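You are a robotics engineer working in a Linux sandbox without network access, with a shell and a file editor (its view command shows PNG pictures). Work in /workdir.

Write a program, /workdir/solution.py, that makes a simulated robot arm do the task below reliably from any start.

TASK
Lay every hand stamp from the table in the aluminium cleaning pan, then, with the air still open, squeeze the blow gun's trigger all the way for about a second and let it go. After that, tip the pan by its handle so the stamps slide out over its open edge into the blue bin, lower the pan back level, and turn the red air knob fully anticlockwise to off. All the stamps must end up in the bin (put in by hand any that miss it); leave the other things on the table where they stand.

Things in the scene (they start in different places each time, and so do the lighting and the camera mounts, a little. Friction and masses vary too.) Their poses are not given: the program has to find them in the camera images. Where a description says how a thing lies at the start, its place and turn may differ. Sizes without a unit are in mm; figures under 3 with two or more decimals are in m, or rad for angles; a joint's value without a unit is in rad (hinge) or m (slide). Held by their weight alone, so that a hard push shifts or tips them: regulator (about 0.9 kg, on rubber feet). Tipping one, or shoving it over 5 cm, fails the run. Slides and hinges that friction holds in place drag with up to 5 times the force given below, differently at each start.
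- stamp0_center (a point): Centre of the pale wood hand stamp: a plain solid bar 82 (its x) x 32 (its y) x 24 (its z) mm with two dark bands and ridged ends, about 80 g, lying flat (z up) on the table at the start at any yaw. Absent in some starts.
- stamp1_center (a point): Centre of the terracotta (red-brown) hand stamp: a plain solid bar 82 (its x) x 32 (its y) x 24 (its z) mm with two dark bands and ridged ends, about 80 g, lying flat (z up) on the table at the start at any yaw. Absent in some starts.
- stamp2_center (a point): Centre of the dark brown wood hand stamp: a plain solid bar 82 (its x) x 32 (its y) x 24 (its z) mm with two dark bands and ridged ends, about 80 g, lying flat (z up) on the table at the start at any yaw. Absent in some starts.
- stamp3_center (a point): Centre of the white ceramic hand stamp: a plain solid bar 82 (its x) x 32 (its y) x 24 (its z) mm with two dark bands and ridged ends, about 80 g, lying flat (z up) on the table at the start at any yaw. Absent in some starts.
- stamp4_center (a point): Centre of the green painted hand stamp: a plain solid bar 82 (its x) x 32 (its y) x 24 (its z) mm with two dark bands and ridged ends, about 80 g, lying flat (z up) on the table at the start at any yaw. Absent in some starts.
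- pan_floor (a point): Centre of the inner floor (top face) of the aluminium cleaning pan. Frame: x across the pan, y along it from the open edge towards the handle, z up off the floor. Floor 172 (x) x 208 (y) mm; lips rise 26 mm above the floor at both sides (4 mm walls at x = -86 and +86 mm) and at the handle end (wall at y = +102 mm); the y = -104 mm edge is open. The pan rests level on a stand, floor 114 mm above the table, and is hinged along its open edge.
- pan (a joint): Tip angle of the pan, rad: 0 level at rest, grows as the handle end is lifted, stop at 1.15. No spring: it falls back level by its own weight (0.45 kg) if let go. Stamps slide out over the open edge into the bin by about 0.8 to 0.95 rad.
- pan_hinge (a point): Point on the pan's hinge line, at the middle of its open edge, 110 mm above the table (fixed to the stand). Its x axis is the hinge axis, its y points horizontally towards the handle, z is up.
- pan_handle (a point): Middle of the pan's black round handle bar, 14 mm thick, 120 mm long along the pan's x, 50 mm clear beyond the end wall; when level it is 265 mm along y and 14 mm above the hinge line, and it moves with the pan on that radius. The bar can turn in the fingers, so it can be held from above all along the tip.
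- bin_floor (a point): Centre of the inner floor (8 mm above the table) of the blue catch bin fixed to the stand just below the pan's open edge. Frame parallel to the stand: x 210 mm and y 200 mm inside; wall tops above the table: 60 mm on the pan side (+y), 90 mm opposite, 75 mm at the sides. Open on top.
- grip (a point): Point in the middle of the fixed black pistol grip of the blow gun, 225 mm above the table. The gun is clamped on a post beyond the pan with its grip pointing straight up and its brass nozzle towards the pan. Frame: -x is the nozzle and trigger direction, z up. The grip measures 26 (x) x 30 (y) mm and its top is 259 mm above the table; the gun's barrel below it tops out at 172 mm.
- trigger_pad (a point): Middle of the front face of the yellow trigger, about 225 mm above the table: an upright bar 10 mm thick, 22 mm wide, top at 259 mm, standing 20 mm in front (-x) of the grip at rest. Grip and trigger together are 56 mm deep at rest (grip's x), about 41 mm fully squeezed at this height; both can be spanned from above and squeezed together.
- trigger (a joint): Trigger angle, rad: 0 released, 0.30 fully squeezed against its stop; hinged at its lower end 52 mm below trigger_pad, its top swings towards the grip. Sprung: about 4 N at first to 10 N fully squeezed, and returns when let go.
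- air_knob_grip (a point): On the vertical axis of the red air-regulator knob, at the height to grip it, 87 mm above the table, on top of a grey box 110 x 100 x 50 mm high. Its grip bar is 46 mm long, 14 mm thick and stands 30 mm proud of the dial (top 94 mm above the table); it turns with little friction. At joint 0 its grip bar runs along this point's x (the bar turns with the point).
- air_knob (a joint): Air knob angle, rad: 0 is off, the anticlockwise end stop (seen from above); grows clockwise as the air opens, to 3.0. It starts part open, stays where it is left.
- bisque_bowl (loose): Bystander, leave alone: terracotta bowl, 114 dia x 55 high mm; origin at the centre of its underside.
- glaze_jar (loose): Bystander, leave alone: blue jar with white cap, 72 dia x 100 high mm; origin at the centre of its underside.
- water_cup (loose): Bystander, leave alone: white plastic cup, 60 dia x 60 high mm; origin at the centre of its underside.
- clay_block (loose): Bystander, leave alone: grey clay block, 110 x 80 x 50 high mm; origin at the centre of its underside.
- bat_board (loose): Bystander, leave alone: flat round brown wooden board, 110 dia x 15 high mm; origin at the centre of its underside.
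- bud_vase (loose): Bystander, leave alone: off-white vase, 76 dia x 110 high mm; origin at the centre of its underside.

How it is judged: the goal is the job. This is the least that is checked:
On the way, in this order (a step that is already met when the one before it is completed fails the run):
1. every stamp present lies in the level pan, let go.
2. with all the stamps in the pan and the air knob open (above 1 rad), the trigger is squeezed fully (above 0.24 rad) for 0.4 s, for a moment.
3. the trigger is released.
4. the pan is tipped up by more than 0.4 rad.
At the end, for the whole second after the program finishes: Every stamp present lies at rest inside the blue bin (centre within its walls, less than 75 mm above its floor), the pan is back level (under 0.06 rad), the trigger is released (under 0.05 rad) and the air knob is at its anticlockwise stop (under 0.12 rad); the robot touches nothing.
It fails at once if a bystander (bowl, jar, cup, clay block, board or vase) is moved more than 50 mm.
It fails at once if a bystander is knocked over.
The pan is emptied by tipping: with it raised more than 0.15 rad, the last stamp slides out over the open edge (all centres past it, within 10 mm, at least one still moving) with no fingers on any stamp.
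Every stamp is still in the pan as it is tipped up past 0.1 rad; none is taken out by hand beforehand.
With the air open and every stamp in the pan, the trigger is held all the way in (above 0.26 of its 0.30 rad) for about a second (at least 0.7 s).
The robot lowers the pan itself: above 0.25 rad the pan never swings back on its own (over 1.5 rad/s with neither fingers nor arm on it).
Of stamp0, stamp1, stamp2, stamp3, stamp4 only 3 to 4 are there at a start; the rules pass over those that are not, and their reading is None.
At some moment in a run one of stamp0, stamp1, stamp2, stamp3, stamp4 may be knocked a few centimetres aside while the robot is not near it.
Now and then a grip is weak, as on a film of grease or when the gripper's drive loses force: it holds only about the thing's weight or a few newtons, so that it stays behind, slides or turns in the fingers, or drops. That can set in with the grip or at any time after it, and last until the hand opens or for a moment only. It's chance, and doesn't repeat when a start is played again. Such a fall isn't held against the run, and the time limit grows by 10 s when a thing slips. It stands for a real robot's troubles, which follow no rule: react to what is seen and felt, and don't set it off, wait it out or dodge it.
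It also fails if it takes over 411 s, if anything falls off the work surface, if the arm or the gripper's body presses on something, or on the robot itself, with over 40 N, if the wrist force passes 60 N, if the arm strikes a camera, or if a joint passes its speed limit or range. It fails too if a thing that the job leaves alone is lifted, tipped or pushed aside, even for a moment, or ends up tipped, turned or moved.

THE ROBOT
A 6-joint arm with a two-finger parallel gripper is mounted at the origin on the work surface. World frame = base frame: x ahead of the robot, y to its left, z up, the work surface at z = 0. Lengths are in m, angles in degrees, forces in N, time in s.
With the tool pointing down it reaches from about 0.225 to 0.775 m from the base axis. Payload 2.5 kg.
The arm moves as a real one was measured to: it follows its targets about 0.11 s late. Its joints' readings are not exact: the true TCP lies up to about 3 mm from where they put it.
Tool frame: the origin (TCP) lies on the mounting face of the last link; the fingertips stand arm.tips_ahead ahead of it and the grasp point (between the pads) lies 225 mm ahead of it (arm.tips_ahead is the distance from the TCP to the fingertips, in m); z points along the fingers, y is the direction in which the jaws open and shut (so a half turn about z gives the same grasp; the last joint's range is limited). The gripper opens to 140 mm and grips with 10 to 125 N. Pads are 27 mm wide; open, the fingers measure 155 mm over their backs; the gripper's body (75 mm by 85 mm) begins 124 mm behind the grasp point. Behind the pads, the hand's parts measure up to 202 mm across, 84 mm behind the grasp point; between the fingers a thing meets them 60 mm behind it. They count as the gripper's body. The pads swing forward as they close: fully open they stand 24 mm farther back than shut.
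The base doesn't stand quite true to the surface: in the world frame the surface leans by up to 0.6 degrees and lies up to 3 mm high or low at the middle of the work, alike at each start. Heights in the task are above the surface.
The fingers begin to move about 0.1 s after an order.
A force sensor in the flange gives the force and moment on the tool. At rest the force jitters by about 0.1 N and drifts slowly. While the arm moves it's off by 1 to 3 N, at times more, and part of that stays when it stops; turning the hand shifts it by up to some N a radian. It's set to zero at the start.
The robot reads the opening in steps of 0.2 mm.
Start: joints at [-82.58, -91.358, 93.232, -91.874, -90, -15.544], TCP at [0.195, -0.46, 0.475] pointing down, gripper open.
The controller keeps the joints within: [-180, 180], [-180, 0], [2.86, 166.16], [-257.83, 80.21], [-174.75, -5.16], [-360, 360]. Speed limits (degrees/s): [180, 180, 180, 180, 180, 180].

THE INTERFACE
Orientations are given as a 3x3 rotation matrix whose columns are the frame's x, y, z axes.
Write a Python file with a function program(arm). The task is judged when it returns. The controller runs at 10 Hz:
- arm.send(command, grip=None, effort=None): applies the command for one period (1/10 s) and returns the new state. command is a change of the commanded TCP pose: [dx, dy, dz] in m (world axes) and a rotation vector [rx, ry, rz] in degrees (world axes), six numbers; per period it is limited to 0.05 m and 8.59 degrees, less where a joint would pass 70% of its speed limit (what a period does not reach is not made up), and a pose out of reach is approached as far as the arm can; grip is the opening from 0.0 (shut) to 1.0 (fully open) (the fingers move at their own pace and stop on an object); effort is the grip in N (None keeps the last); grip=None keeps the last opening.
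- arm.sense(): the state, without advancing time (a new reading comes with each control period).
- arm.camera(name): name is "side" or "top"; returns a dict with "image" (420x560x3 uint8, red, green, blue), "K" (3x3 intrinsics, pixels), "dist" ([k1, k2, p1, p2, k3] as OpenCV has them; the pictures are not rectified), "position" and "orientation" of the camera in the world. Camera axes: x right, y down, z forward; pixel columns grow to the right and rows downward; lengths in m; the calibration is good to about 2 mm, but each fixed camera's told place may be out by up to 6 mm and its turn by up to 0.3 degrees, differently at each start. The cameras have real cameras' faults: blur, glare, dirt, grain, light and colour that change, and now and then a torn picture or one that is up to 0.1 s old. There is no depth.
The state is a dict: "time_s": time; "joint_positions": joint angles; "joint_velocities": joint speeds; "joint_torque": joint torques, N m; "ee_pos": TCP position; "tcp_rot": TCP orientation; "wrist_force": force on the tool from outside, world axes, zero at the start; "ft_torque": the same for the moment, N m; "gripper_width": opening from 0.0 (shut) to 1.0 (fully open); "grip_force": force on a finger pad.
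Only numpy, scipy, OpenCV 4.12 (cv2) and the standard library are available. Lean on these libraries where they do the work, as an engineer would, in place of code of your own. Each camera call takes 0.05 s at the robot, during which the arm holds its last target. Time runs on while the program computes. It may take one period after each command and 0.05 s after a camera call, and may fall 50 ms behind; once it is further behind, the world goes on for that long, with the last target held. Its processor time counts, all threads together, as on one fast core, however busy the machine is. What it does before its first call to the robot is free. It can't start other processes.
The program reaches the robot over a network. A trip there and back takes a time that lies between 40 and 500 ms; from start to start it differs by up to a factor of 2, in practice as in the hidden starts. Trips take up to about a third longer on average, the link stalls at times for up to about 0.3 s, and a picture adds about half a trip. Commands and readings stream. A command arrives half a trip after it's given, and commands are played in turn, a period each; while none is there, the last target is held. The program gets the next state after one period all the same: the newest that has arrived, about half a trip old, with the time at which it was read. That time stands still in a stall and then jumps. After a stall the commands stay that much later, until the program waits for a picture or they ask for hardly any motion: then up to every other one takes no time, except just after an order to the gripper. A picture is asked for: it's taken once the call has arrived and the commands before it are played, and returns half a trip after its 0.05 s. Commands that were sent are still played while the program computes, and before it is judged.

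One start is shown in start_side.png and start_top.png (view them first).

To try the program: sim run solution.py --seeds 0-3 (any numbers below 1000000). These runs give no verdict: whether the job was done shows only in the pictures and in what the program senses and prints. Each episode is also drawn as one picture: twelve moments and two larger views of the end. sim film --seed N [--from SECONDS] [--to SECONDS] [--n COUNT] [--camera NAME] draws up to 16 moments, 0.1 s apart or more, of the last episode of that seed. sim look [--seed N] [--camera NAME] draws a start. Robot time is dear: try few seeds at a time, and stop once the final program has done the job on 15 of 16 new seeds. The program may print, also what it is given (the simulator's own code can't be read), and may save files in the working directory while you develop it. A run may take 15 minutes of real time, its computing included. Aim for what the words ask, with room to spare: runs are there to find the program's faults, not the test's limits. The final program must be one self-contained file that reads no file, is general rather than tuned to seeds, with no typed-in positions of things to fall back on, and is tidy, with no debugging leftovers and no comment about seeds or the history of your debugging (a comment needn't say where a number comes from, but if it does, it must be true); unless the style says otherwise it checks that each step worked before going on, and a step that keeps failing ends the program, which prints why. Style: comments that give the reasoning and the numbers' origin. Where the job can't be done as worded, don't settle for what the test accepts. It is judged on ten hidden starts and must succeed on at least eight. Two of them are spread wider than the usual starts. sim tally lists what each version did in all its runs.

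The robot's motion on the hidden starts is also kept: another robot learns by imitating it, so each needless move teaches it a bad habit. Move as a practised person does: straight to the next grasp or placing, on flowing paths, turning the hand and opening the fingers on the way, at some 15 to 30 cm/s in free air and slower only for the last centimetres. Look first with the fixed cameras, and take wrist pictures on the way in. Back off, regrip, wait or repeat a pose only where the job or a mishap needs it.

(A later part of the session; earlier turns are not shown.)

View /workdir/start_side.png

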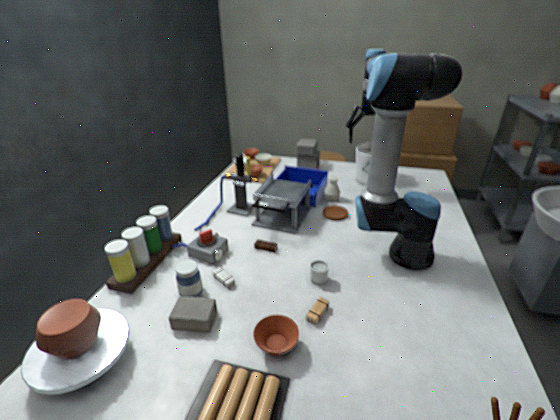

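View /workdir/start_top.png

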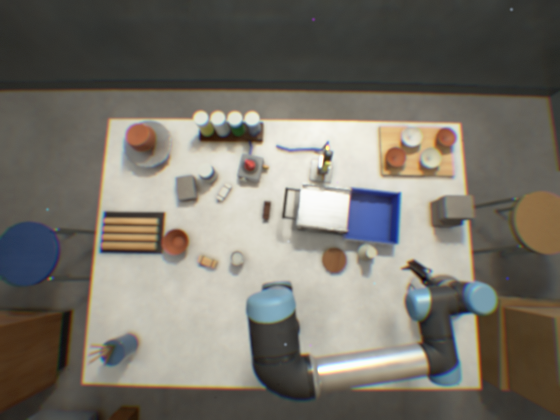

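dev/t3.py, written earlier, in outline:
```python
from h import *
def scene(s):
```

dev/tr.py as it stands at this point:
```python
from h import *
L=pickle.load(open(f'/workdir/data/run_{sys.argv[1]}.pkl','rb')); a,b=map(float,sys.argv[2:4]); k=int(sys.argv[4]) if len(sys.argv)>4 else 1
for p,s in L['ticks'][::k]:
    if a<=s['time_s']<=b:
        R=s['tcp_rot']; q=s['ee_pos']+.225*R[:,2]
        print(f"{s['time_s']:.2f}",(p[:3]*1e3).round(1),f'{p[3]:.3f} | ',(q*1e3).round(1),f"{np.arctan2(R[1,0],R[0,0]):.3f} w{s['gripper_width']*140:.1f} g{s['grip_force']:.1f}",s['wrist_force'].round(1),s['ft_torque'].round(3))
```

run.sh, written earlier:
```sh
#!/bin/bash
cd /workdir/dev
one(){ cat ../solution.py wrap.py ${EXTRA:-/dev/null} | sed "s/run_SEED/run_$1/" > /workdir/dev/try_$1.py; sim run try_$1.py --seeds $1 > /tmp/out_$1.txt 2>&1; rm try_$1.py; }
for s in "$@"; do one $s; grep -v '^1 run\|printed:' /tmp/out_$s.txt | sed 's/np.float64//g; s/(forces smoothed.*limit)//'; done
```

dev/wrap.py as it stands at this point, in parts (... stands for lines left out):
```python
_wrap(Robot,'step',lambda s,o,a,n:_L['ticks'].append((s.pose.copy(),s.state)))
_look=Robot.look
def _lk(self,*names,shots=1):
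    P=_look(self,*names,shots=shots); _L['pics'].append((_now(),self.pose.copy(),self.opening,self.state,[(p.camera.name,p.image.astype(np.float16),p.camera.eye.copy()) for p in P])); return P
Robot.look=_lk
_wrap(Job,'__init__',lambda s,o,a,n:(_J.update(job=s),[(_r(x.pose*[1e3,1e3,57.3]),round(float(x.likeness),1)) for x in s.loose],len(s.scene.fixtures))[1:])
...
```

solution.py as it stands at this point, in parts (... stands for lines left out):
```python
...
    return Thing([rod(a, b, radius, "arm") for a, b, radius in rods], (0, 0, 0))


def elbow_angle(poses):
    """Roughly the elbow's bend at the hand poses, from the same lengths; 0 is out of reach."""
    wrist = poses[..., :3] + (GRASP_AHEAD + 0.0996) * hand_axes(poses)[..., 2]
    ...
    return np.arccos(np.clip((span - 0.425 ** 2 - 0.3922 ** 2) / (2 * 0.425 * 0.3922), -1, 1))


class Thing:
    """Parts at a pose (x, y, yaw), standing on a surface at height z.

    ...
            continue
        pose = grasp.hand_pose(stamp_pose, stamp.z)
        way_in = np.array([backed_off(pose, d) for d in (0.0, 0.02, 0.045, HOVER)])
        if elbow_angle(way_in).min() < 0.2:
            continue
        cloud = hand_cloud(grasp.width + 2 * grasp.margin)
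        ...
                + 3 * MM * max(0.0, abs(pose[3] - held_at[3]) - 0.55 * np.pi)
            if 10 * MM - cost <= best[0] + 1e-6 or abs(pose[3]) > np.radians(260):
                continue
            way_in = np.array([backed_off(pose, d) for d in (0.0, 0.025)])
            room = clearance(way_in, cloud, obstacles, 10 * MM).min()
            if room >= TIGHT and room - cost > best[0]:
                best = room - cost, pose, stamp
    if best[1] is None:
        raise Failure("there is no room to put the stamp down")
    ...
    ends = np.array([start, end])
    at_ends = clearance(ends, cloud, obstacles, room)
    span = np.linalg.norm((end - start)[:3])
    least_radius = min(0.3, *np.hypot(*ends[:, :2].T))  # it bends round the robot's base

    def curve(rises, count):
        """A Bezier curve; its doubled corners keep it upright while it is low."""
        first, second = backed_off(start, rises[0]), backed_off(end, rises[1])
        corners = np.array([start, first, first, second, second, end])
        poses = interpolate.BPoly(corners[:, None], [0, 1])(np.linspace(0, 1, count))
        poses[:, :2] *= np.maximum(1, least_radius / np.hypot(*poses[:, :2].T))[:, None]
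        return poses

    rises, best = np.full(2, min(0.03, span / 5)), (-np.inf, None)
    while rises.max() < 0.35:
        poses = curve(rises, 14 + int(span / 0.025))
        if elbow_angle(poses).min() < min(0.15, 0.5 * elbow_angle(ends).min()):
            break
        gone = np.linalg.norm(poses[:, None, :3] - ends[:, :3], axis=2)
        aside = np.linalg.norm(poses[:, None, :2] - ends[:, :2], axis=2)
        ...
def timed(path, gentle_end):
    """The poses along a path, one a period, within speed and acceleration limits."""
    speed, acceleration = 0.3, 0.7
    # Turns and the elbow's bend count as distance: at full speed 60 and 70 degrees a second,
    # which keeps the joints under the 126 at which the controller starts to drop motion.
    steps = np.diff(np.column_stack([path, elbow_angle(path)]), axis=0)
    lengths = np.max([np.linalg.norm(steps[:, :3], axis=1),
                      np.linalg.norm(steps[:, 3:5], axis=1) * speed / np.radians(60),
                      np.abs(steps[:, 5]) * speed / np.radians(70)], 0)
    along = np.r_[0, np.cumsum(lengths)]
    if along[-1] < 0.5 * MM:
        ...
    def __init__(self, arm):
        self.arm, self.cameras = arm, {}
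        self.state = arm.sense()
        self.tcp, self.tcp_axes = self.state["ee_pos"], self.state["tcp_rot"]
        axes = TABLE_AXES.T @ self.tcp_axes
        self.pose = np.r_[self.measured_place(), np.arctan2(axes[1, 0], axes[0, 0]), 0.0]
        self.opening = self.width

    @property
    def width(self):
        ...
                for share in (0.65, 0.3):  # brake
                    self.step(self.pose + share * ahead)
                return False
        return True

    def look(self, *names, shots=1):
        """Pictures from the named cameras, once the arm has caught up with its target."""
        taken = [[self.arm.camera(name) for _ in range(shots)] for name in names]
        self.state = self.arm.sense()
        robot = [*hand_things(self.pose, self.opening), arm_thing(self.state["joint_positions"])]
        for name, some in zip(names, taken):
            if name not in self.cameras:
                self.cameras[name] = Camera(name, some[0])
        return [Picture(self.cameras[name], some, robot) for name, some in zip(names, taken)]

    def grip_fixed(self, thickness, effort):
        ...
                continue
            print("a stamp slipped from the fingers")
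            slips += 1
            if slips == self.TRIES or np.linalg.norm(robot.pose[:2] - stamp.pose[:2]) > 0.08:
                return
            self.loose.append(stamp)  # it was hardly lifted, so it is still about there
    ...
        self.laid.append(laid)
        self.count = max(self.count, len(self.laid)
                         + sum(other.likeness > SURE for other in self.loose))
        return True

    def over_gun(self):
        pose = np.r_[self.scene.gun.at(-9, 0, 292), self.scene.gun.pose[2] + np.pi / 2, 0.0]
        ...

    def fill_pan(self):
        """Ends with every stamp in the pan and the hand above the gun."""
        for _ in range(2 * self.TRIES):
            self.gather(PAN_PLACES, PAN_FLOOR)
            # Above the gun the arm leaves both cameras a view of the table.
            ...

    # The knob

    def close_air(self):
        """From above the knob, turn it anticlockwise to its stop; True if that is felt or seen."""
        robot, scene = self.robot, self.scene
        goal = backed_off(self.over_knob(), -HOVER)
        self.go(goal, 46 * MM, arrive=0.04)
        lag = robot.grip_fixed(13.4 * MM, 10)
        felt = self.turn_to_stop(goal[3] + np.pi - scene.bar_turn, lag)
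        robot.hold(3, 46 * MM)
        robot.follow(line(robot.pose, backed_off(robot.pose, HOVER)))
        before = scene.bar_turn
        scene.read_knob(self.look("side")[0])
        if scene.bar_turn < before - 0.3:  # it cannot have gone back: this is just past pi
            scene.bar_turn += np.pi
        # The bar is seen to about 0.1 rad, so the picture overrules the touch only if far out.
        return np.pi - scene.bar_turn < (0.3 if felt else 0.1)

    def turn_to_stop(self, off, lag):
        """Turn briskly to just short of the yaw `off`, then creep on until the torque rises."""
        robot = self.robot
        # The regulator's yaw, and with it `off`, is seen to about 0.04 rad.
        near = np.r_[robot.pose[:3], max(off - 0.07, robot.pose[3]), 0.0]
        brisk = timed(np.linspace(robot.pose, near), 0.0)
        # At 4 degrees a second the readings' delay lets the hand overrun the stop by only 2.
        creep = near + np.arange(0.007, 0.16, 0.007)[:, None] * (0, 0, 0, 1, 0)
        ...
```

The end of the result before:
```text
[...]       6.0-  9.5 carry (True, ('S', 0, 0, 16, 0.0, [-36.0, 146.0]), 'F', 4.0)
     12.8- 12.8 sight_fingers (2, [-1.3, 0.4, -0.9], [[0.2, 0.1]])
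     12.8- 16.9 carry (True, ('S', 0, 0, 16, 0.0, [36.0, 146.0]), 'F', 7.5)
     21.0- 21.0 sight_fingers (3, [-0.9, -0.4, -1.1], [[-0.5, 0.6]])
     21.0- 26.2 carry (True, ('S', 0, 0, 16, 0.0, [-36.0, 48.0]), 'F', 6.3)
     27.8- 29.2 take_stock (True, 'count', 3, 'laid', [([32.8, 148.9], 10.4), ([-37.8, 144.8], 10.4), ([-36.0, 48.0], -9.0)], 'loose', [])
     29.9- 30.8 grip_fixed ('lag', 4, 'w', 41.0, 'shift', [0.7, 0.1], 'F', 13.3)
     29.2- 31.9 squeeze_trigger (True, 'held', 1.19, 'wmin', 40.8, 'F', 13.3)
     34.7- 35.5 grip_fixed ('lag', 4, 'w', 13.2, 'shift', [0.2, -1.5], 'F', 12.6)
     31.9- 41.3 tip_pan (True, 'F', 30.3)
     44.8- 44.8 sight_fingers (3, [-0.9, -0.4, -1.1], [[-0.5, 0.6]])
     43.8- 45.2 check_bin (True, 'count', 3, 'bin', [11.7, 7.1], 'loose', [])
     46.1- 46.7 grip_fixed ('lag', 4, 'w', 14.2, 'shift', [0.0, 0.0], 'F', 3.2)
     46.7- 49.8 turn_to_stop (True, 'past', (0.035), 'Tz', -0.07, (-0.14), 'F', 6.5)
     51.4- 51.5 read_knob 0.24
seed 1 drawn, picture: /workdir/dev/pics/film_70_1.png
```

```bash
cd /workdir/dev; sim film --seed 6 --from 30.4 --to 32.2 --n 6 --camera side; sim film --help | head -20
```

```text
picture: /workdir/dev/pics/part_0_6.png
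usage: sim film [-h] [--seed SEED] [--from START] [--to STOP] [--n N]
                [--camera CAMERA]

options:
  -h, --help       show this help message and exit
  --seed SEED
  --from START
  --to STOP
  --n N
  --camera CAMERA
```

View /workdir/dev/pics/part_0_6.png

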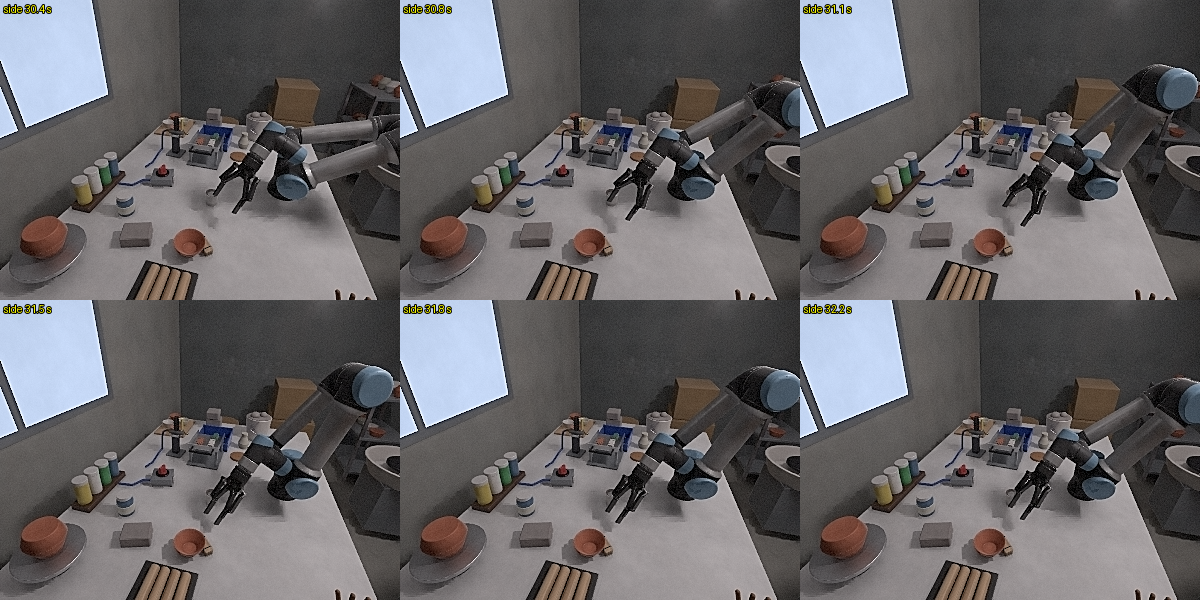

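```bash
cd /workdir; python3 - <<'E'
s=open('solution.py').read()
def rep(a,b):
    global s
    assert s.count(a)==1,(s.count(a),a)
    s=s.replace(a,b)
a=s.index("def elbow_angle"); b=s.index("class Thing")
s=s[:a]+'''def wrist_place(poses):
    return poses[..., :3] + (GRASP_AHEAD + 0.0996) * hand_axes(poses)[..., 2]


def joint_angles(poses):
    """Base, shoulder, elbow and first wrist joint at the hand poses, from the same lengths."""
    (x, y, z), up = wrist_place(poses).T, hand_axes(poses)[..., 2].T
    out = np.sqrt(np.maximum(x ** 2 + y ** 2 - 0.1333 ** 2, 0))
    base = np.arctan2(y, x) - np.arctan2(0.1333, out)
    pitch = np.arctan2(up[0] * np.cos(base) + up[1] * np.sin(base), up[2])
    out, z = out - 0.0997 * np.cos(pitch), z - 0.1625 + 0.0997 * np.sin(pitch)
    cosine = (out ** 2 + z ** 2 - 0.425 ** 2 - 0.3922 ** 2) / (2 * 0.425 * 0.3922)
    elbow = np.arccos(np.clip(cosine, -1, 1))
    shoulder = -np.arctan2(z, out) - np.angle(0.425 + 0.3922 * np.exp(1j * elbow))
    return np.column_stack([base, shoulder, elbow, pitch - np.pi / 2 - shoulder - elbow])


def within_reach(poses, spare=0.0):
    """Neither stretched out, nor folded tighter than at the stated inner reach of 0.225 m."""
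    elbow = joint_angles(poses)[:, 2]
    return 0.12 + spare < elbow.min() and elbow.max() < 2.7 - spare \\
        and np.hypot(*wrist_place(poses).T[:2]).min() > 0.22 + 0.1 * spare


'''+s[b:]
rep("if elbow_angle(way_in).min() < 0.2:","if not within_reach(way_in, 0.08):")
rep('''    least_radius = min(0.3, *np.hypot(*ends[:, :2].T))  # it bends round the robot's base
''','''    least_radius = min(0.32, *np.hypot(*wrist_place(ends).T[:2]))  # it bends round the base
''')
rep('''        poses[:, :2] *= np.maximum(1, least_radius / np.hypot(*poses[:, :2].T))[:, None]
''','''        wrist = wrist_place(poses)[:, :2]
        poses[:, :2] += wrist * np.maximum(0, least_radius / np.hypot(*wrist.T) - 1)[:, None]
''')
rep('''        if elbow_angle(poses).min() < min(0.15, 0.5 * elbow_angle(ends).min()):
''','''        if within_reach(ends) and not within_reach(poses, -0.05):
''')
rep('''    # Turns and the elbow's bend count as distance: at full speed 60 and 70 degrees a second,
    # which keeps the joints under the 126 at which the controller starts to drop motion.
    steps = np.diff(np.column_stack([path, elbow_angle(path)]), axis=0)
''','''    # The hand's turns and the joints' count as distance: at full speed 60 and 65 degrees a
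    # second, so that even their sum at the last joint stays under the 126 at which the
    # controller starts to drop motion.
    steps = np.diff(np.column_stack([path, joint_angles(path)]), axis=0)
''')
rep("np.abs(steps[:, 5]) * speed / np.radians(70)], 0)","np.abs(steps[:, 5:]).max(1) * speed / np.radians(65)], 0)")
rep('''            way_in = np.array([backed_off(pose, d) for d in (0.0, 0.025)])
''','''            way_in = np.array([backed_off(pose, d) for d in (0.0, 0.025)])
            if not within_reach(backed_off(pose, HOVER)[None], 0.08):
                continue
''')
rep('''        self.tcp, self.tcp_axes = self.state["ee_pos"], self.state["tcp_rot"]
        axes = TABLE_AXES.T @ self.tcp_axes
        self.pose = np.r_[self.measured_place(), np.arctan2(axes[1, 0], axes[0, 0]), 0.0]
        self.opening = self.width
''','''        self.pose, self.opening = np.zeros(5), self.width
        self.adopt_reading()

    def adopt_reading(self):
        """Commands are changes, so they must start from where the resting arm really is."""
        self.tcp, self.tcp_axes = self.state["ee_pos"], self.state["tcp_rot"]
        axes = TABLE_AXES.T @ self.tcp_axes @ TOOL_FLIP
        yaw, tilt, _ = Rotation.from_matrix(axes).as_euler("ZYX")
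        self.pose = np.r_[self.measured_place(), self.pose[3] + wrap(yaw - self.pose[3]), tilt]
''')
rep('''        self.state = self.arm.sense()
        robot = [''','''        self.state = self.arm.sense()
        at_rest = np.abs(self.state["joint_velocities"]).max() < 0.5
        if at_rest and np.linalg.norm(self.measured_place() - self.pose[:3]) > 6 * MM:
            print("the arm fell short of its path: going on from where it is")
            self.adopt_reading()
        robot = [''')
a=s.index("    def close_air"); b=s.index("    def turn_to_stop")
s=s[:a]+'''    def close_air(self):
        """From above the knob, turn it anticlockwise to its stop; True unless the grip failed."""
        robot, scene = self.robot, self.scene
        goal = backed_off(self.over_knob(), -HOVER)
        self.go(goal, 46 * MM, arrive=0.04)
        lag = robot.grip_fixed(13.4 * MM, 10)
        turned = self.turn_to_stop(goal[3] + np.pi - scene.bar_turn, lag)
        robot.hold(3, 46 * MM)
        robot.follow(line(robot.pose, backed_off(robot.pose, HOVER)))
        if not turned:
            print("the knob did not follow the fingers")
            before = scene.bar_turn
            scene.read_knob(self.look("side")[0])
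            # Near the stop the bar is seen broadside, and its turn only to 0.25 rad. It cannot
            # have gone back or past the stop, and the pads will bring it into line.
            if not before - 0.3 < scene.bar_turn < np.pi - 0.2:
                scene.bar_turn = np.pi - 0.2
        return turned

'''+s[b:]
rep('''        """Turn briskly to just short of the yaw `off`, then creep on until the torque rises."""
''','''        """Turn briskly to just short of the yaw `off`, then creep on until the torque rises.

        True if the bar stayed flat between the pads until then, or until well past `off`.
        """
''')
rep('''                    return True
        return False
''','''                    break
        return robot.width > 10 * MM
''')
rep("if slips == self.TRIES or np","if slips == 3 or np")
rep("for _ in range(2 * self.TRIES):","for _ in range(self.TRIES + 2):")
open('solution.py','w').write(s)
E
cd dev; python3 - <<'E'
s=open('wrap.py').read()
s=s.replace("; _L['pics'].append(","; len(_L['pics'])<22 and _L['pics'].append(")
open('wrap.py','w').write(s)
E
cat > t17.py <<'E'
from t3 import *
L=pickle.load(open('/workdir/data/run_1.pkl','rb'))
for p,s in L['ticks'][::40]:
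    R=s['tcp_rot']; q=s['ee_pos']+.225*R[:,2]; y,t,_=S.Rotation.from_matrix(R@S.TOOL_FLIP).as_euler('ZYX')
    print(np.degrees(S.joint_angles(np.r_[q,y,t][None]))[0],s['joint_positions'],np.abs(s['joint_velocities']).max())
for t,p,o,s,_ in L['pics']: print(t,np.abs(s['joint_velocities']).max(), (((s['ee_pos']+.225*s['tcp_rot'][:,2]-S.TABLE_ORIGIN)@S.TABLE_AXES-p[:3])*1e3))
th=S.arm_thing([20,-70,110,-100,-70,30])
E
python3 t17.py; python3 t10.py 0 60 | cut -c1-30 | paste - - - -; ./run.sh 6
```

```text
[-82.498 -91.319  93.173 -91.854] [-82.581 -91.358  93.232 -91.874 -90.    -15.544] 0.047159057868108416
[ -14.471  -80.594  116.185 -125.551] [ -14.626  -80.861  116.69  -126.212  -89.735   75.632] 0.08082713740770478
[  -8.336  -94.119  108.255 -104.384] [  -8.665  -94.335  108.519 -104.574  -89.773   22.963] 36.836575970832754
[-28.251 -90.038  98.469 -98.45 ] [-28.571 -90.34   98.863 -98.802 -89.657  36.15 ] 30.13926140276713
[  33.689  -71.913   88.451 -106.923] [  33.74   -71.956   88.56  -107.067  -90.081  160.297] 18.57396132122365
[-26.255 -99.759 107.841 -98.012] [ -26.443 -100.104  108.238  -98.422  -89.667   71.849] 52.911960602576805
[-32.544 -64.935  60.537 -85.519] [-32.728 -65.311  61.188 -86.122 -89.637  52.024] 11.725740502237855
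[-31.154 -91.082  92.564 -91.732] [-31.224 -91.139  92.648 -91.786 -89.644 123.631] 59.61739877271422
[-42.524 -88.706  78.182 -79.842] [-42.667 -88.68   78.142 -79.718 -89.487 131.12 ] 12.552661284655228
[ -30.401  -95.691  111.415 -106.05 ] [ -30.575  -95.697  111.427 -105.975  -89.647  143.085] 27.679347975792552
[ -11.627  -69.577   90.943 -111.393] [ -11.838  -69.866   91.48  -111.999  -89.762   52.468] 25.144907362335612
1.3333 0.06585998116151857 [0. 0. 0.]
6.0167 0.10167570414267534 [-0.012  0.005 -0.002]
9.8917 0.028948579935096343 [-0.002  0.005 -0.004]
12.85 0.02928774059179481 [-0.008 -0.001 -0.006]
17.3167 0.04510317290718107 [-0.005  0.001 -0.006]
20.9833 0.045872213481675785 [-0.012 -0.001 -0.002]
28.7 0.04934518436682969 [-0.001  0.001  0.001]
44.775 0.04894771112117109 [-0.004  0.003 -0.003]
51.3833 0.08588932272647935 [-0.002 -0.005 -0.004]
0 ok zmax 0.24 t=34.5 cpu 0.18	1 ok zmax 0.23 t=36.3 cpu 0.16	2 ok zmax 0.24 t=34.1 cpu 0.18	3 ok zmax 0.23 t=33.8 cpu 0.23
4 ok zmax 0.24 t=34.1 cpu 0.17	5 ok zmax 0.24 t=35.4 cpu 0.22	6 ok zmax 0.24 t=42.4 cpu 0.19	7 ok zmax 0.35 t=40.2 cpu 0.17
8 ok zmax 0.24 t=34.1 cpu 0.16	9 ok zmax 0.23 t=33.4 cpu 0.18	10 ok zmax 0.24 t=36.0 cpu 0.1	11 ok zmax 0.23 t=35.2 cpu 0.1
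12 ok zmax 0.23 t=34.0 cpu 0.1	13 ok zmax 0.24 t=40.6 cpu 0.2	14 ok zmax 0.23 t=45.9 cpu 0.1	15 ok zmax 0.23 t=34.5 cpu 0.1
16 ok zmax 0.23 t=33.9 cpu 0.1	17 ok zmax 0.25 t=42.6 cpu 0.2	18 there is no clear path job>	19 ok zmax 0.23 t=33.9 cpu 0.1
20 ok zmax 0.25 t=40.0 cpu 0.1	21 ok zmax 0.23 t=42.5 cpu 0.1	22 ok zmax 0.23 t=36.0 cpu 0.1	23 ok zmax 0.23 t=36.3 cpu 0.1
24 ok zmax 0.24 t=34.7 cpu 0.1	25 ok zmax 0.24 t=39.8 cpu 0.1	26 ok zmax 0.23 t=34.8 cpu 0.1	27 ok zmax 0.23 t=33.8 cpu 0.1
28 ok zmax 0.23 t=42.5 cpu 0.1	29 ok zmax 0.25 t=34.5 cpu 0.1	30 ok zmax 0.23 t=40.5 cpu 0.2	31 ok zmax 0.23 t=37.6 cpu 0.1
32 ok zmax 0.24 t=42.7 cpu 0.1	33 ok zmax 0.24 t=41.0 cpu 0.1	34 ok zmax 0.25 t=41.0 cpu 0.1	35 ok zmax 0.24 t=42.2 cpu 0.2
36 ok zmax 0.25 t=42.2 cpu 0.1	37 ok zmax 0.23 t=43.7 cpu 0.2	38 ok zmax 0.23 t=42.0 cpu 0.2	39 ok zmax 0.27 t=42.6 cpu 0.2
40 ok zmax 0.25 t=33.0 cpu 0.1	41 ok zmax 0.23 t=33.3 cpu 0.1	42 ok zmax 0.24 t=42.4 cpu 0.2	43 ok zmax 0.23 t=42.6 cpu 0.1
44 ok zmax 0.23 t=42.8 cpu 0.2	45 ok zmax 0.23 t=33.5 cpu 0.1	46 ok zmax 0.25 t=33.7 cpu 0.1	47 ok zmax 0.26 t=49.7 cpu 0.1
48 ok zmax 0.24 t=39.9 cpu 0.2	49 ok zmax 0.23 t=34.3 cpu 0.1	50 ok zmax 0.23 t=43.5 cpu 0.1	51 ok zmax 0.24 t=34.2 cpu 0.1
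52 ok zmax 0.22 t=45.3 cpu 0.2	53 ok zmax 0.23 t=42.2 cpu 0.1	54 ok zmax 0.33 t=39.9 cpu 0.1	55 ok zmax 0.23 t=36.4 cpu 0.1
56 ok zmax 0.25 t=42.0 cpu 0.1	57 ok zmax 0.23 t=37.9 cpu 0.1	58 ok zmax 0.23 t=42.9 cpu 0.1	59 ok zmax 0.23 t=40.4 cpu 0.1
seed 6: ran (63.33 s, 3.92 s of it while the program computed)
  peaks : {'wrist_N': 32.43, 'joint_speed': 0.39}
      2.7-  2.8 read_knob 1.99
      0.0-  3.1 __init__ ([([566.9, 345.5, 149.4], 14.2), ([532.2, -27.3, 91.0], 10.1), ([294.6, 369.0, 130.8], 9.6), ([564.5, 207.5, 108.8], 1.0)], 8)
      7.0-  7.0 sight_fingers (1, [-1.5, -6.9, 3.0], [[-0.8, 3.6]])
      7.2- 11.2 carry (True, ('S', 0, 0, 16, 0.0, [-36.0, 146.0]), 'F', 3.8)
     14.9- 14.9 sight_fingers (2, [-2.9, -3.1, 2.7], [[2.2, -5.1]])
     14.9- 19.3 carry (True, ('S', 0, 0, 16, 0.0, [36.0, 146.0]), 'F', 6.0)
     22.0- 22.0 sight_fingers (2, [-2.9, -3.1, 2.7], [[2.2, -5.1]])
     22.0- 25.8 carry (True, ('S', 20, 0, 16, 0.0, [-36.0, 48.0]), 'F', 4.1)
     26.2- 26.3 follow_stamp ('moved', 'top', [21.1, 57.6, 2.3], 7.3)
     30.2- 30.2 sight_fingers (3, [-2.4, -2.9, 2.3], [[-0.6, -1.7]])
     30.2- 35.6 carry (True, ('E', 20, 9, 16, 0.03, [36.0, 34.0]), 'F', 8.1)
     37.8- 39.4 take_stock (np.True_, 'count', np.int64(4), 'laid', [([33.0, 143.6], 7.2), ([-38.5, 144.0], 3.9), ([-36.2, 47.0], -9.0), ([36.0, 34.0], -9.0)], 'loose', [])
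     40.0- 41.0 grip_fixed ('lag', 4, 'w', 39.9, 'shift', [-0.9, 0.1], 'F', 15.5)
     39.4- 42.1 squeeze_trigger (True, 'held', 1.29, 'wmin', 39.9, 'F', 15.5)
     44.9- 45.8 grip_fixed ('lag', 5, 'w', 22.4, 'shift', [0.2, 7.0], 'F', 21.4)
     42.1- 51.5 tip_pan (True, 'F', 33.7)
     54.7- 54.7 sight_fingers (3, [-2.4, -2.9, 2.3], [[-0.6, -1.7]])
     53.8- 55.2 check_bin (True, 'count', np.int64(4), 'bin', [8.6, 7.4], 'loose', [])
     56.1- 56.7 grip_fixed ('lag', 4, 'w', 13.4, 'shift', [0.0, 0.0], 'F', 4.9)
     56.7- 60.8 turn_to_stop (True, 'past', (0.056), 'Tz', -0.23, (-0.44), 'F', 7.8)
seed 6 drawn, picture: /workdir/dev/pics/film_71_6.png
```

View /workdir/dev/pics/film_71_6.png

```bash
cd /workdir/dev; python3 tr.py 6 44.8 46.2; python3 tr.py 6 58 62;  python3 t10.py 18 19; python3 t10.py 2 3;python3 t10.py 47 48; python3 t10.py 7 8; cat t9.py
```

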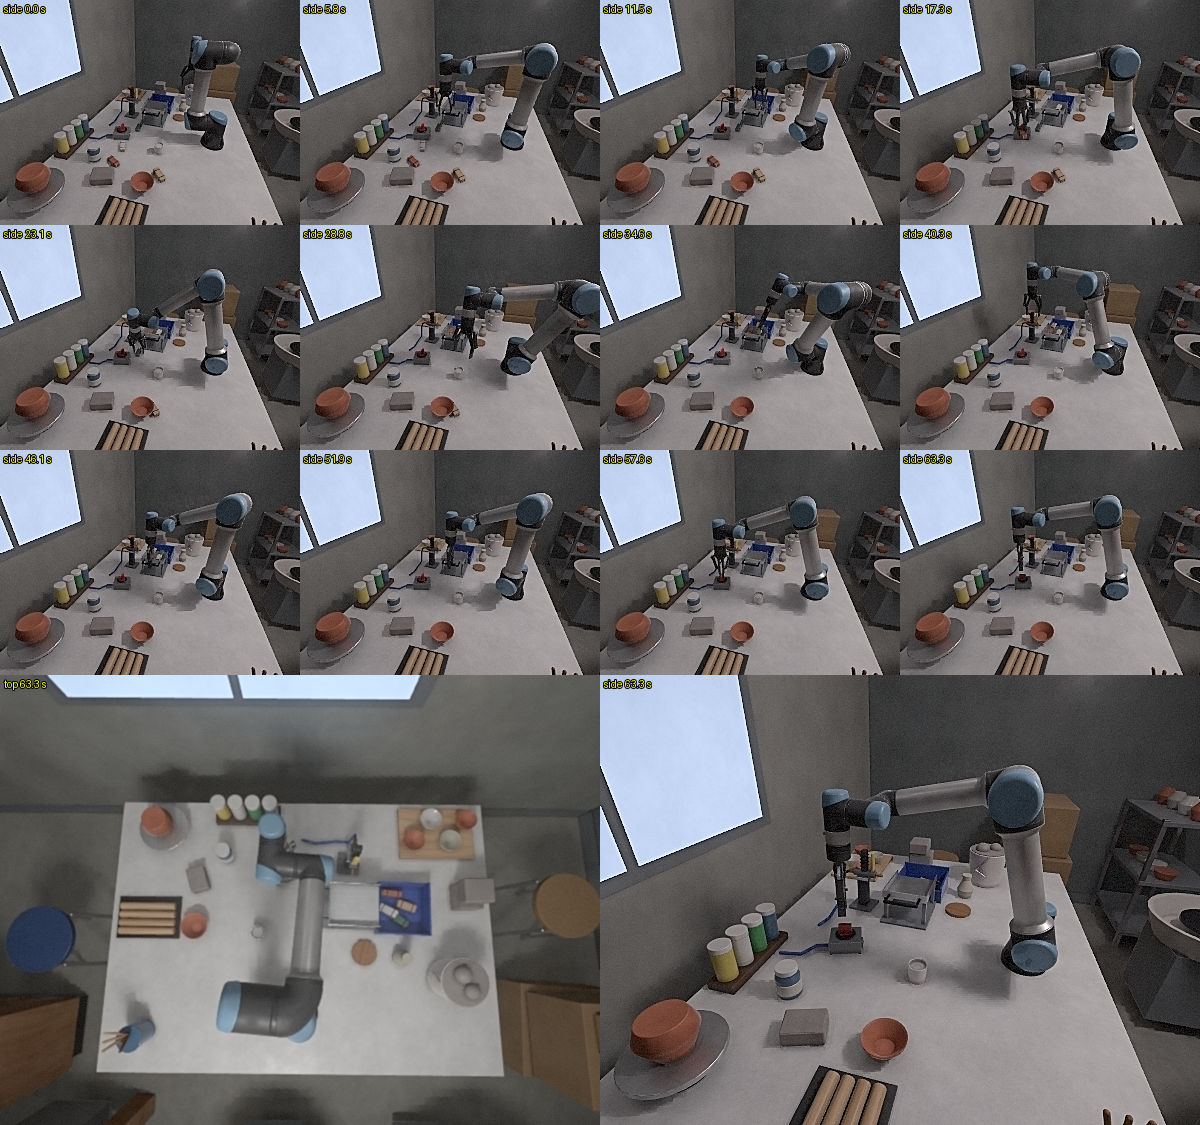

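```text
44.85 [452.5 -61.2 116. ] -3.173 |  [451.4 -61.6 149.3] 3.111 w44.1 g0.0 [ 2.3 -8.  -1.4] [-0.219 -0.021 -0.22 ]
44.95 [452.5 -61.2 116. ] -3.173 |  [451.4 -61.5 138.7] 3.110 w44.1 g0.0 [ 0.3 -6.7  0.2] [-0.191 -0.054 -0.2  ]
45.05 [452.5 -61.2 116. ] -3.173 |  [451.5 -61.6 131.1] 3.110 w44.1 g0.0 [ 1.1 -8.1 -0.2] [-0.216  0.001 -0.203]
45.15 [452.5 -61.2 116. ] -3.173 |  [451.5 -61.5 124.3] 3.110 w44.1 g0.0 [ 1.6 -6.5  0.2] [-0.192 -0.023 -0.187]
45.25 [452.5 -61.2 116. ] -3.173 |  [451.6 -61.5 120.1] 3.110 w44.1 g0.0 [ 1.3 -7.4 -0.1] [-0.207 -0.031 -0.208]
45.35 [452.5 -61.2 116. ] -3.173 |  [451.6 -61.4 118.8] 3.110 w28.0 g7.9 [-0.5  6.1  8.3] [ 4.73   0.39  -0.151]
45.44 [452.5 -61.2 116. ] -3.173 |  [451.7 -59.1 118.8] 3.111 w22.8 g11.3 [-3.  15.3 13.7] [ 7.11   1.323 -0.084]
45.55 [452.5 -61.2 116. ] -3.173 |  [451.7 -59.  118.8] 3.111 w22.4 g11.3 [-3.4 15.5 14.4] [ 7.085  1.3   -0.082]
45.65 [452.6 -57.7 116. ] -3.173 |  [451.7 -59.  118.8] 3.111 w22.4 g11.3 [-3.5 15.1 14.1] [ 7.101  1.311 -0.096]
45.75 [452.7 -54.2 116. ] -3.173 |  [451.8 -59.  118.8] 3.111 w22.4 g11.3 [-3.3 15.6 14.1] [ 7.105  1.324 -0.092]
45.85 [452.7 -54.1 117. ] -3.173 |  [451.8 -58.7 118.8] 3.111 w21.9 g11.2 [-3.3 14.5 14.6] [ 7.042  1.402 -0.065]
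45.95 [452.7 -54.1 120.1] -3.173 |  [451.8 -56.3 118.9] 3.111 w17.1 g11.4 [-4.5 15.4 15.9] [ 7.141  1.727 -0.087]
46.05 [452.6 -54.4 125.1] -3.173 |  [451.9 -54.  119.1] 3.111 w13.2 g11.6 [-2.6  3.4  8.7] [ 3.239  1.087 -0.151]
46.14 [452.6 -55.  132.1] -3.173 |  [451.7 -53.8 119.4] 3.111 w13.2 g11.6 [ 2.5 -2.5 -3.4] [ 1.336 -0.566 -0.139]
58.01 [618.2  87.2  89. ] -0.587 |  [617.8  87.1  93.4] -0.917 w13.4 g12.6 [ 1.4  1.1 -1.3] [ 0.62  -0.867 -0.129]
58.11 [618.2  87.2  89. ] -0.484 |  [617.8  87.2  93.4] -0.814 w13.4 g12.6 [ 1.2  2.5 -0.9] [ 0.743 -0.827 -0.134]
58.21 [618.2  87.2  89. ] -0.381 |  [617.8  87.2  93.4] -0.711 w13.4 g12.6 [-0.3  2.5 -0.2] [ 0.884 -0.719 -0.15 ]
58.31 [618.2  87.2  89. ] -0.278 |  [617.8  87.3  93.4] -0.608 w13.4 g12.6 [ 0.7  3.3 -0.8] [ 0.996 -0.682 -0.161]
58.41 [618.2  87.2  89. ] -0.175 |  [617.8  87.3  93.4] -0.505 w13.4 g12.6 [-0.9  3.6  0.5] [ 1.098 -0.554 -0.151]
58.51 [618.2  87.2  89. ] -0.072 |  [617.8  87.4  93.4] -0.401 w13.4 g12.7 [-1.5  3.4  0.1] [ 1.202 -0.456 -0.191]
58.60 [618.2  87.2  89. ] 0.029 |  [617.7  87.4  93.4] -0.307 w13.4 g12.7 [-2.2  3.8  0.4] [ 1.298 -0.344 -0.189]
58.71 [618.2  87.2  89. ] 0.112 |  [617.7  87.5  93.4] -0.195 w13.4 g12.7 [-2.7  3.   1. ] [ 1.379 -0.186 -0.221]
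58.81 [618.2  87.2  89. ] 0.171 |  [617.7  87.5  93.4] -0.092 w13.4 g12.7 [-3.6  3.5 -0. ] [ 1.487 -0.047 -0.263]
58.91 [618.2  87.2  89. ] 0.207 |  [617.6  87.6  93.4] 0.007 w13.4 g12.8 [-4.7  3.5  1.5] [ 1.506  0.111 -0.234]
59.01 [618.2  87.2  89. ] 0.219 |  [617.6  87.6  93.4] 0.092 w13.4 g12.8 [-5.2  3.6  1.8] [ 1.565  0.273 -0.233]
59.11 [618.2  87.2  89. ] 0.226 |  [617.6  87.6  93.4] 0.155 w13.4 g12.8 [-5.6  2.8  1.7] [ 1.589  0.35  -0.249]
59.20 [618.2  87.2  89. ] 0.233 |  [617.5  87.6  93.4] 0.193 w13.4 g12.8 [-5.1  3.2  1.7] [ 1.602  0.408 -0.253]
59.30 [618.2  87.2  89. ] 0.240 |  [617.5  87.6  93.4] 0.213 w13.4 g12.8 [-5.9  3.3  1.6] [ 1.582  0.453 -0.271]
59.41 [618.2  87.2  89. ] 0.247 |  [617.5  87.6  93.4] 0.224 w13.4 g12.8 [-5.8  3.1  1.8] [ 1.611  0.468 -0.273]
59.50 [618.2  87.2  89. ] 0.254 |  [617.5  87.6  93.4] 0.231 w13.4 g12.8 [-6.2  3.3  1.8] [ 1.627  0.487 -0.248]
59.61 [618.2  87.2  89. ] 0.261 |  [617.5  87.6  93.4] 0.239 w13.4 g12.8 [-6.3  3.2  1.9] [ 1.621  0.51  -0.256]
59.71 [618.2  87.2  89. ] 0.268 |  [617.5  87.7  93.4] 0.246 w13.4 g12.8 [-6.5  3.2  1.7] [ 1.609  0.516 -0.269]
59.81 [618.2  87.2  89. ] 0.275 |  [617.5  87.6  93.4] 0.253 w13.4 g12.8 [-5.8  3.2  1.6] [ 1.595  0.517 -0.255]
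59.90 [618.2  87.2  89. ] 0.282 |  [617.5  87.6  93.4] 0.259 w13.4 g12.8 [-6.1  3.1  1.9] [ 1.617  0.516 -0.265]
60.01 [618.2  87.2  89. ] 0.289 |  [617.5  87.7  93.4] 0.267 w13.4 g12.8 [-5.1  3.1  2.1] [ 1.615  0.505 -0.24 ]
60.11 [618.2  87.2  89. ] 0.296 |  [617.5  87.7  93.4] 0.274 w13.4 g12.8 [-6.4  3.3  2.6] [ 1.611  0.569 -0.252]
60.21 [618.2  87.2  89. ] 0.303 |  [617.5  87.7  93.4] 0.281 w13.4 g12.8 [-6.4  3.2  2.4] [ 1.583  0.563 -0.253]
60.31 [618.2  87.2  89. ] 0.310 |  [617.5  87.7  93.4] 0.288 w13.4 g12.8 [-6.5  3.3  2.2] [ 1.619  0.571 -0.278]
60.41 [618.2  87.2  89. ] 0.317 |  [617.5  87.7  93.4] 0.295 w13.4 g12.8 [-6.4  2.6  1.6] [ 1.625  0.567 -0.243]
60.50 [618.2  87.2  89. ] 0.324 |  [617.5  87.7  93.4] 0.301 w13.4 g12.8 [-6.3  2.9  1.7] [ 1.657  0.591 -0.246]
60.60 [618.2  87.2  89. ] 0.331 |  [617.5  87.7  93.4] 0.308 w13.4 g12.9 [-7.   3.   1.7] [ 1.618  0.633 -0.309]
60.71 [618.2  87.2  89. ] 0.338 |  [617.5  87.5  93.4] 0.316 w13.4 g13.6 [-6.8  2.1  1.8] [ 1.298  0.56  -0.403]
60.81 [618.2  87.2  89. ] 0.345 |  [617.5  87.4  93.4] 0.322 w13.4 g14.0 [-6.7  0.8  2.1] [ 0.961  0.499 -0.438]
60.91 [618.2  87.2  89. ] 0.345 |  [617.5  87.3  93.4] 0.329 w13.4 g14.3 [-5.9  0.6  1.8] [ 0.72   0.435 -0.451]
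61.01 [618.2  87.2  89. ] 0.345 |  [617.6  87.2  93.4] 0.336 w13.4 g14.3 [-5.8 -0.4  1.3] [ 0.532  0.408 -0.448]
61.11 [618.2  87.2  89. ] 0.345 |  [617.6  87.1  93.4] 0.342 w13.4 g14.3 [-5.6 -0.8  1.6] [ 0.406  0.389 -0.456]
61.21 [618.2  87.2  91.9] 0.345 |  [617.6  86.9  93.3] 0.344 w31.6 g0.0 [-5.6 -2.5 -0.3] [-0.067  0.166 -0.152]
61.31 [618.2  87.2 100.4] 0.345 |  [617.6  86.9  93.3] 0.345 w46.0 g0.0 [-5.9 -1.9 -0.2] [-0.075  0.192 -0.172]
61.41 [618.2  87.2 114.7] 0.345 |  [617.5  86.9  93.6] 0.345 w46.0 g0.0 [-5.4 -2.1 -0.6] [-0.056  0.198 -0.183]
61.50 [618.2  87.2 133.3] 0.345 |  [617.4  86.9  95.9] 0.345 w46.0 g0.0 [-6.1 -1.4 -0.2] [-0.071  0.204 -0.182]
61.61 [618.2  87.2 147.6] 0.345 |  [617.3  86.9 103.7] 0.345 w46.0 g0.0 [-5.9 -1.4 -1. ] [-0.08   0.206 -0.165]
61.71 [618.2  87.2 156.1] 0.345 |  [617.3  86.8 116.7] 0.345 w46.0 g0.0 [-6.1 -2.   0.1] [-0.058  0.208 -0.196]
61.80 [618.2  87.2 159. ] 0.345 |  [617.4  86.8 132.2] 0.345 w46.0 g0.0 [-4.8 -2.4  0.4] [-0.062  0.183 -0.167]
18 there is no clear path job>gather>carry>route>g2>arch zmax 0.24 t=17.8 cpu 0.21 0.15 St0[-36 146]z142 St0[ 36 146]z142 Et50[-36  34]z142
2 ok zmax 0.24 t=34.1 cpu 0.15 0.15 St0[-36 146]z142 St0[ 36 146]z142 St0[-36  48]z142
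47 ok zmax 0.26 t=49.7 cpu 0.23 0.87 St0[-36 146]z142 St0[ 36 146]z142 St0[-36  48]z142 Et50[36 34]z142
7 ok zmax 0.35 t=40.2 cpu 0.18 0.61 St0[-36 146]z142 St0[ 36 146]z142 St30[-36  48]z147 St-10[36 48]z144
from t3 import *
ims=[]
for f in ('e2','e1_3','e1_17'):
  log,pics=pickle.load(open(f'../data/{f}.pkl','rb'))
  for t,q,st,side,top in pics:
    w=st['gripper_width']*.14; pose=np.r_[(q[:3]-S.TABLE_ORIGIN)@S.TABLE_AXES,q[3:]]
    rob=[*S.hand_things(pose,w),S.arm_thing(st['joint_positions'])]
    P=S.Picture(S.Camera('side',side),[side],rob); pads,*rest=rob
    hid=P.covered(rest,0.)
    m=S.Match(P,pads.parts,pads.guess,pads.z,hid).refine(False,5)
    if m.visible<.1: continue
    m=S.Match(P,pads.parts,m.pose,pads.z,hid).refine(False)
    duv=P.camera.project(np.r_[m.pose[:2],pads.z])-P.camera.project(pose[:3]); d=np.linalg.norm(pose[:3]-P.camera.eye)
    print(f,pose,round(w*1e3),'duv',duv,'mm',duv*d/.32,'ex %.2f vis %.2f'%(m.explained(),m.visible))
    u,v=P.camera.project(pose[:3]).astype(int); T=[S.Thing(x.parts,m.pose,pads.z) for x in rob[:2]]
    ims.append(draw(S,P,T,(u-25,u+25,v-30,v+20),6))
ims+=[ims[0]*0]*(-len(ims)%6)
save('/tmp/a.png',np.vstack([np.hstack(ims[i:i+6]) for i in range(0,len(ims),6)]))
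```

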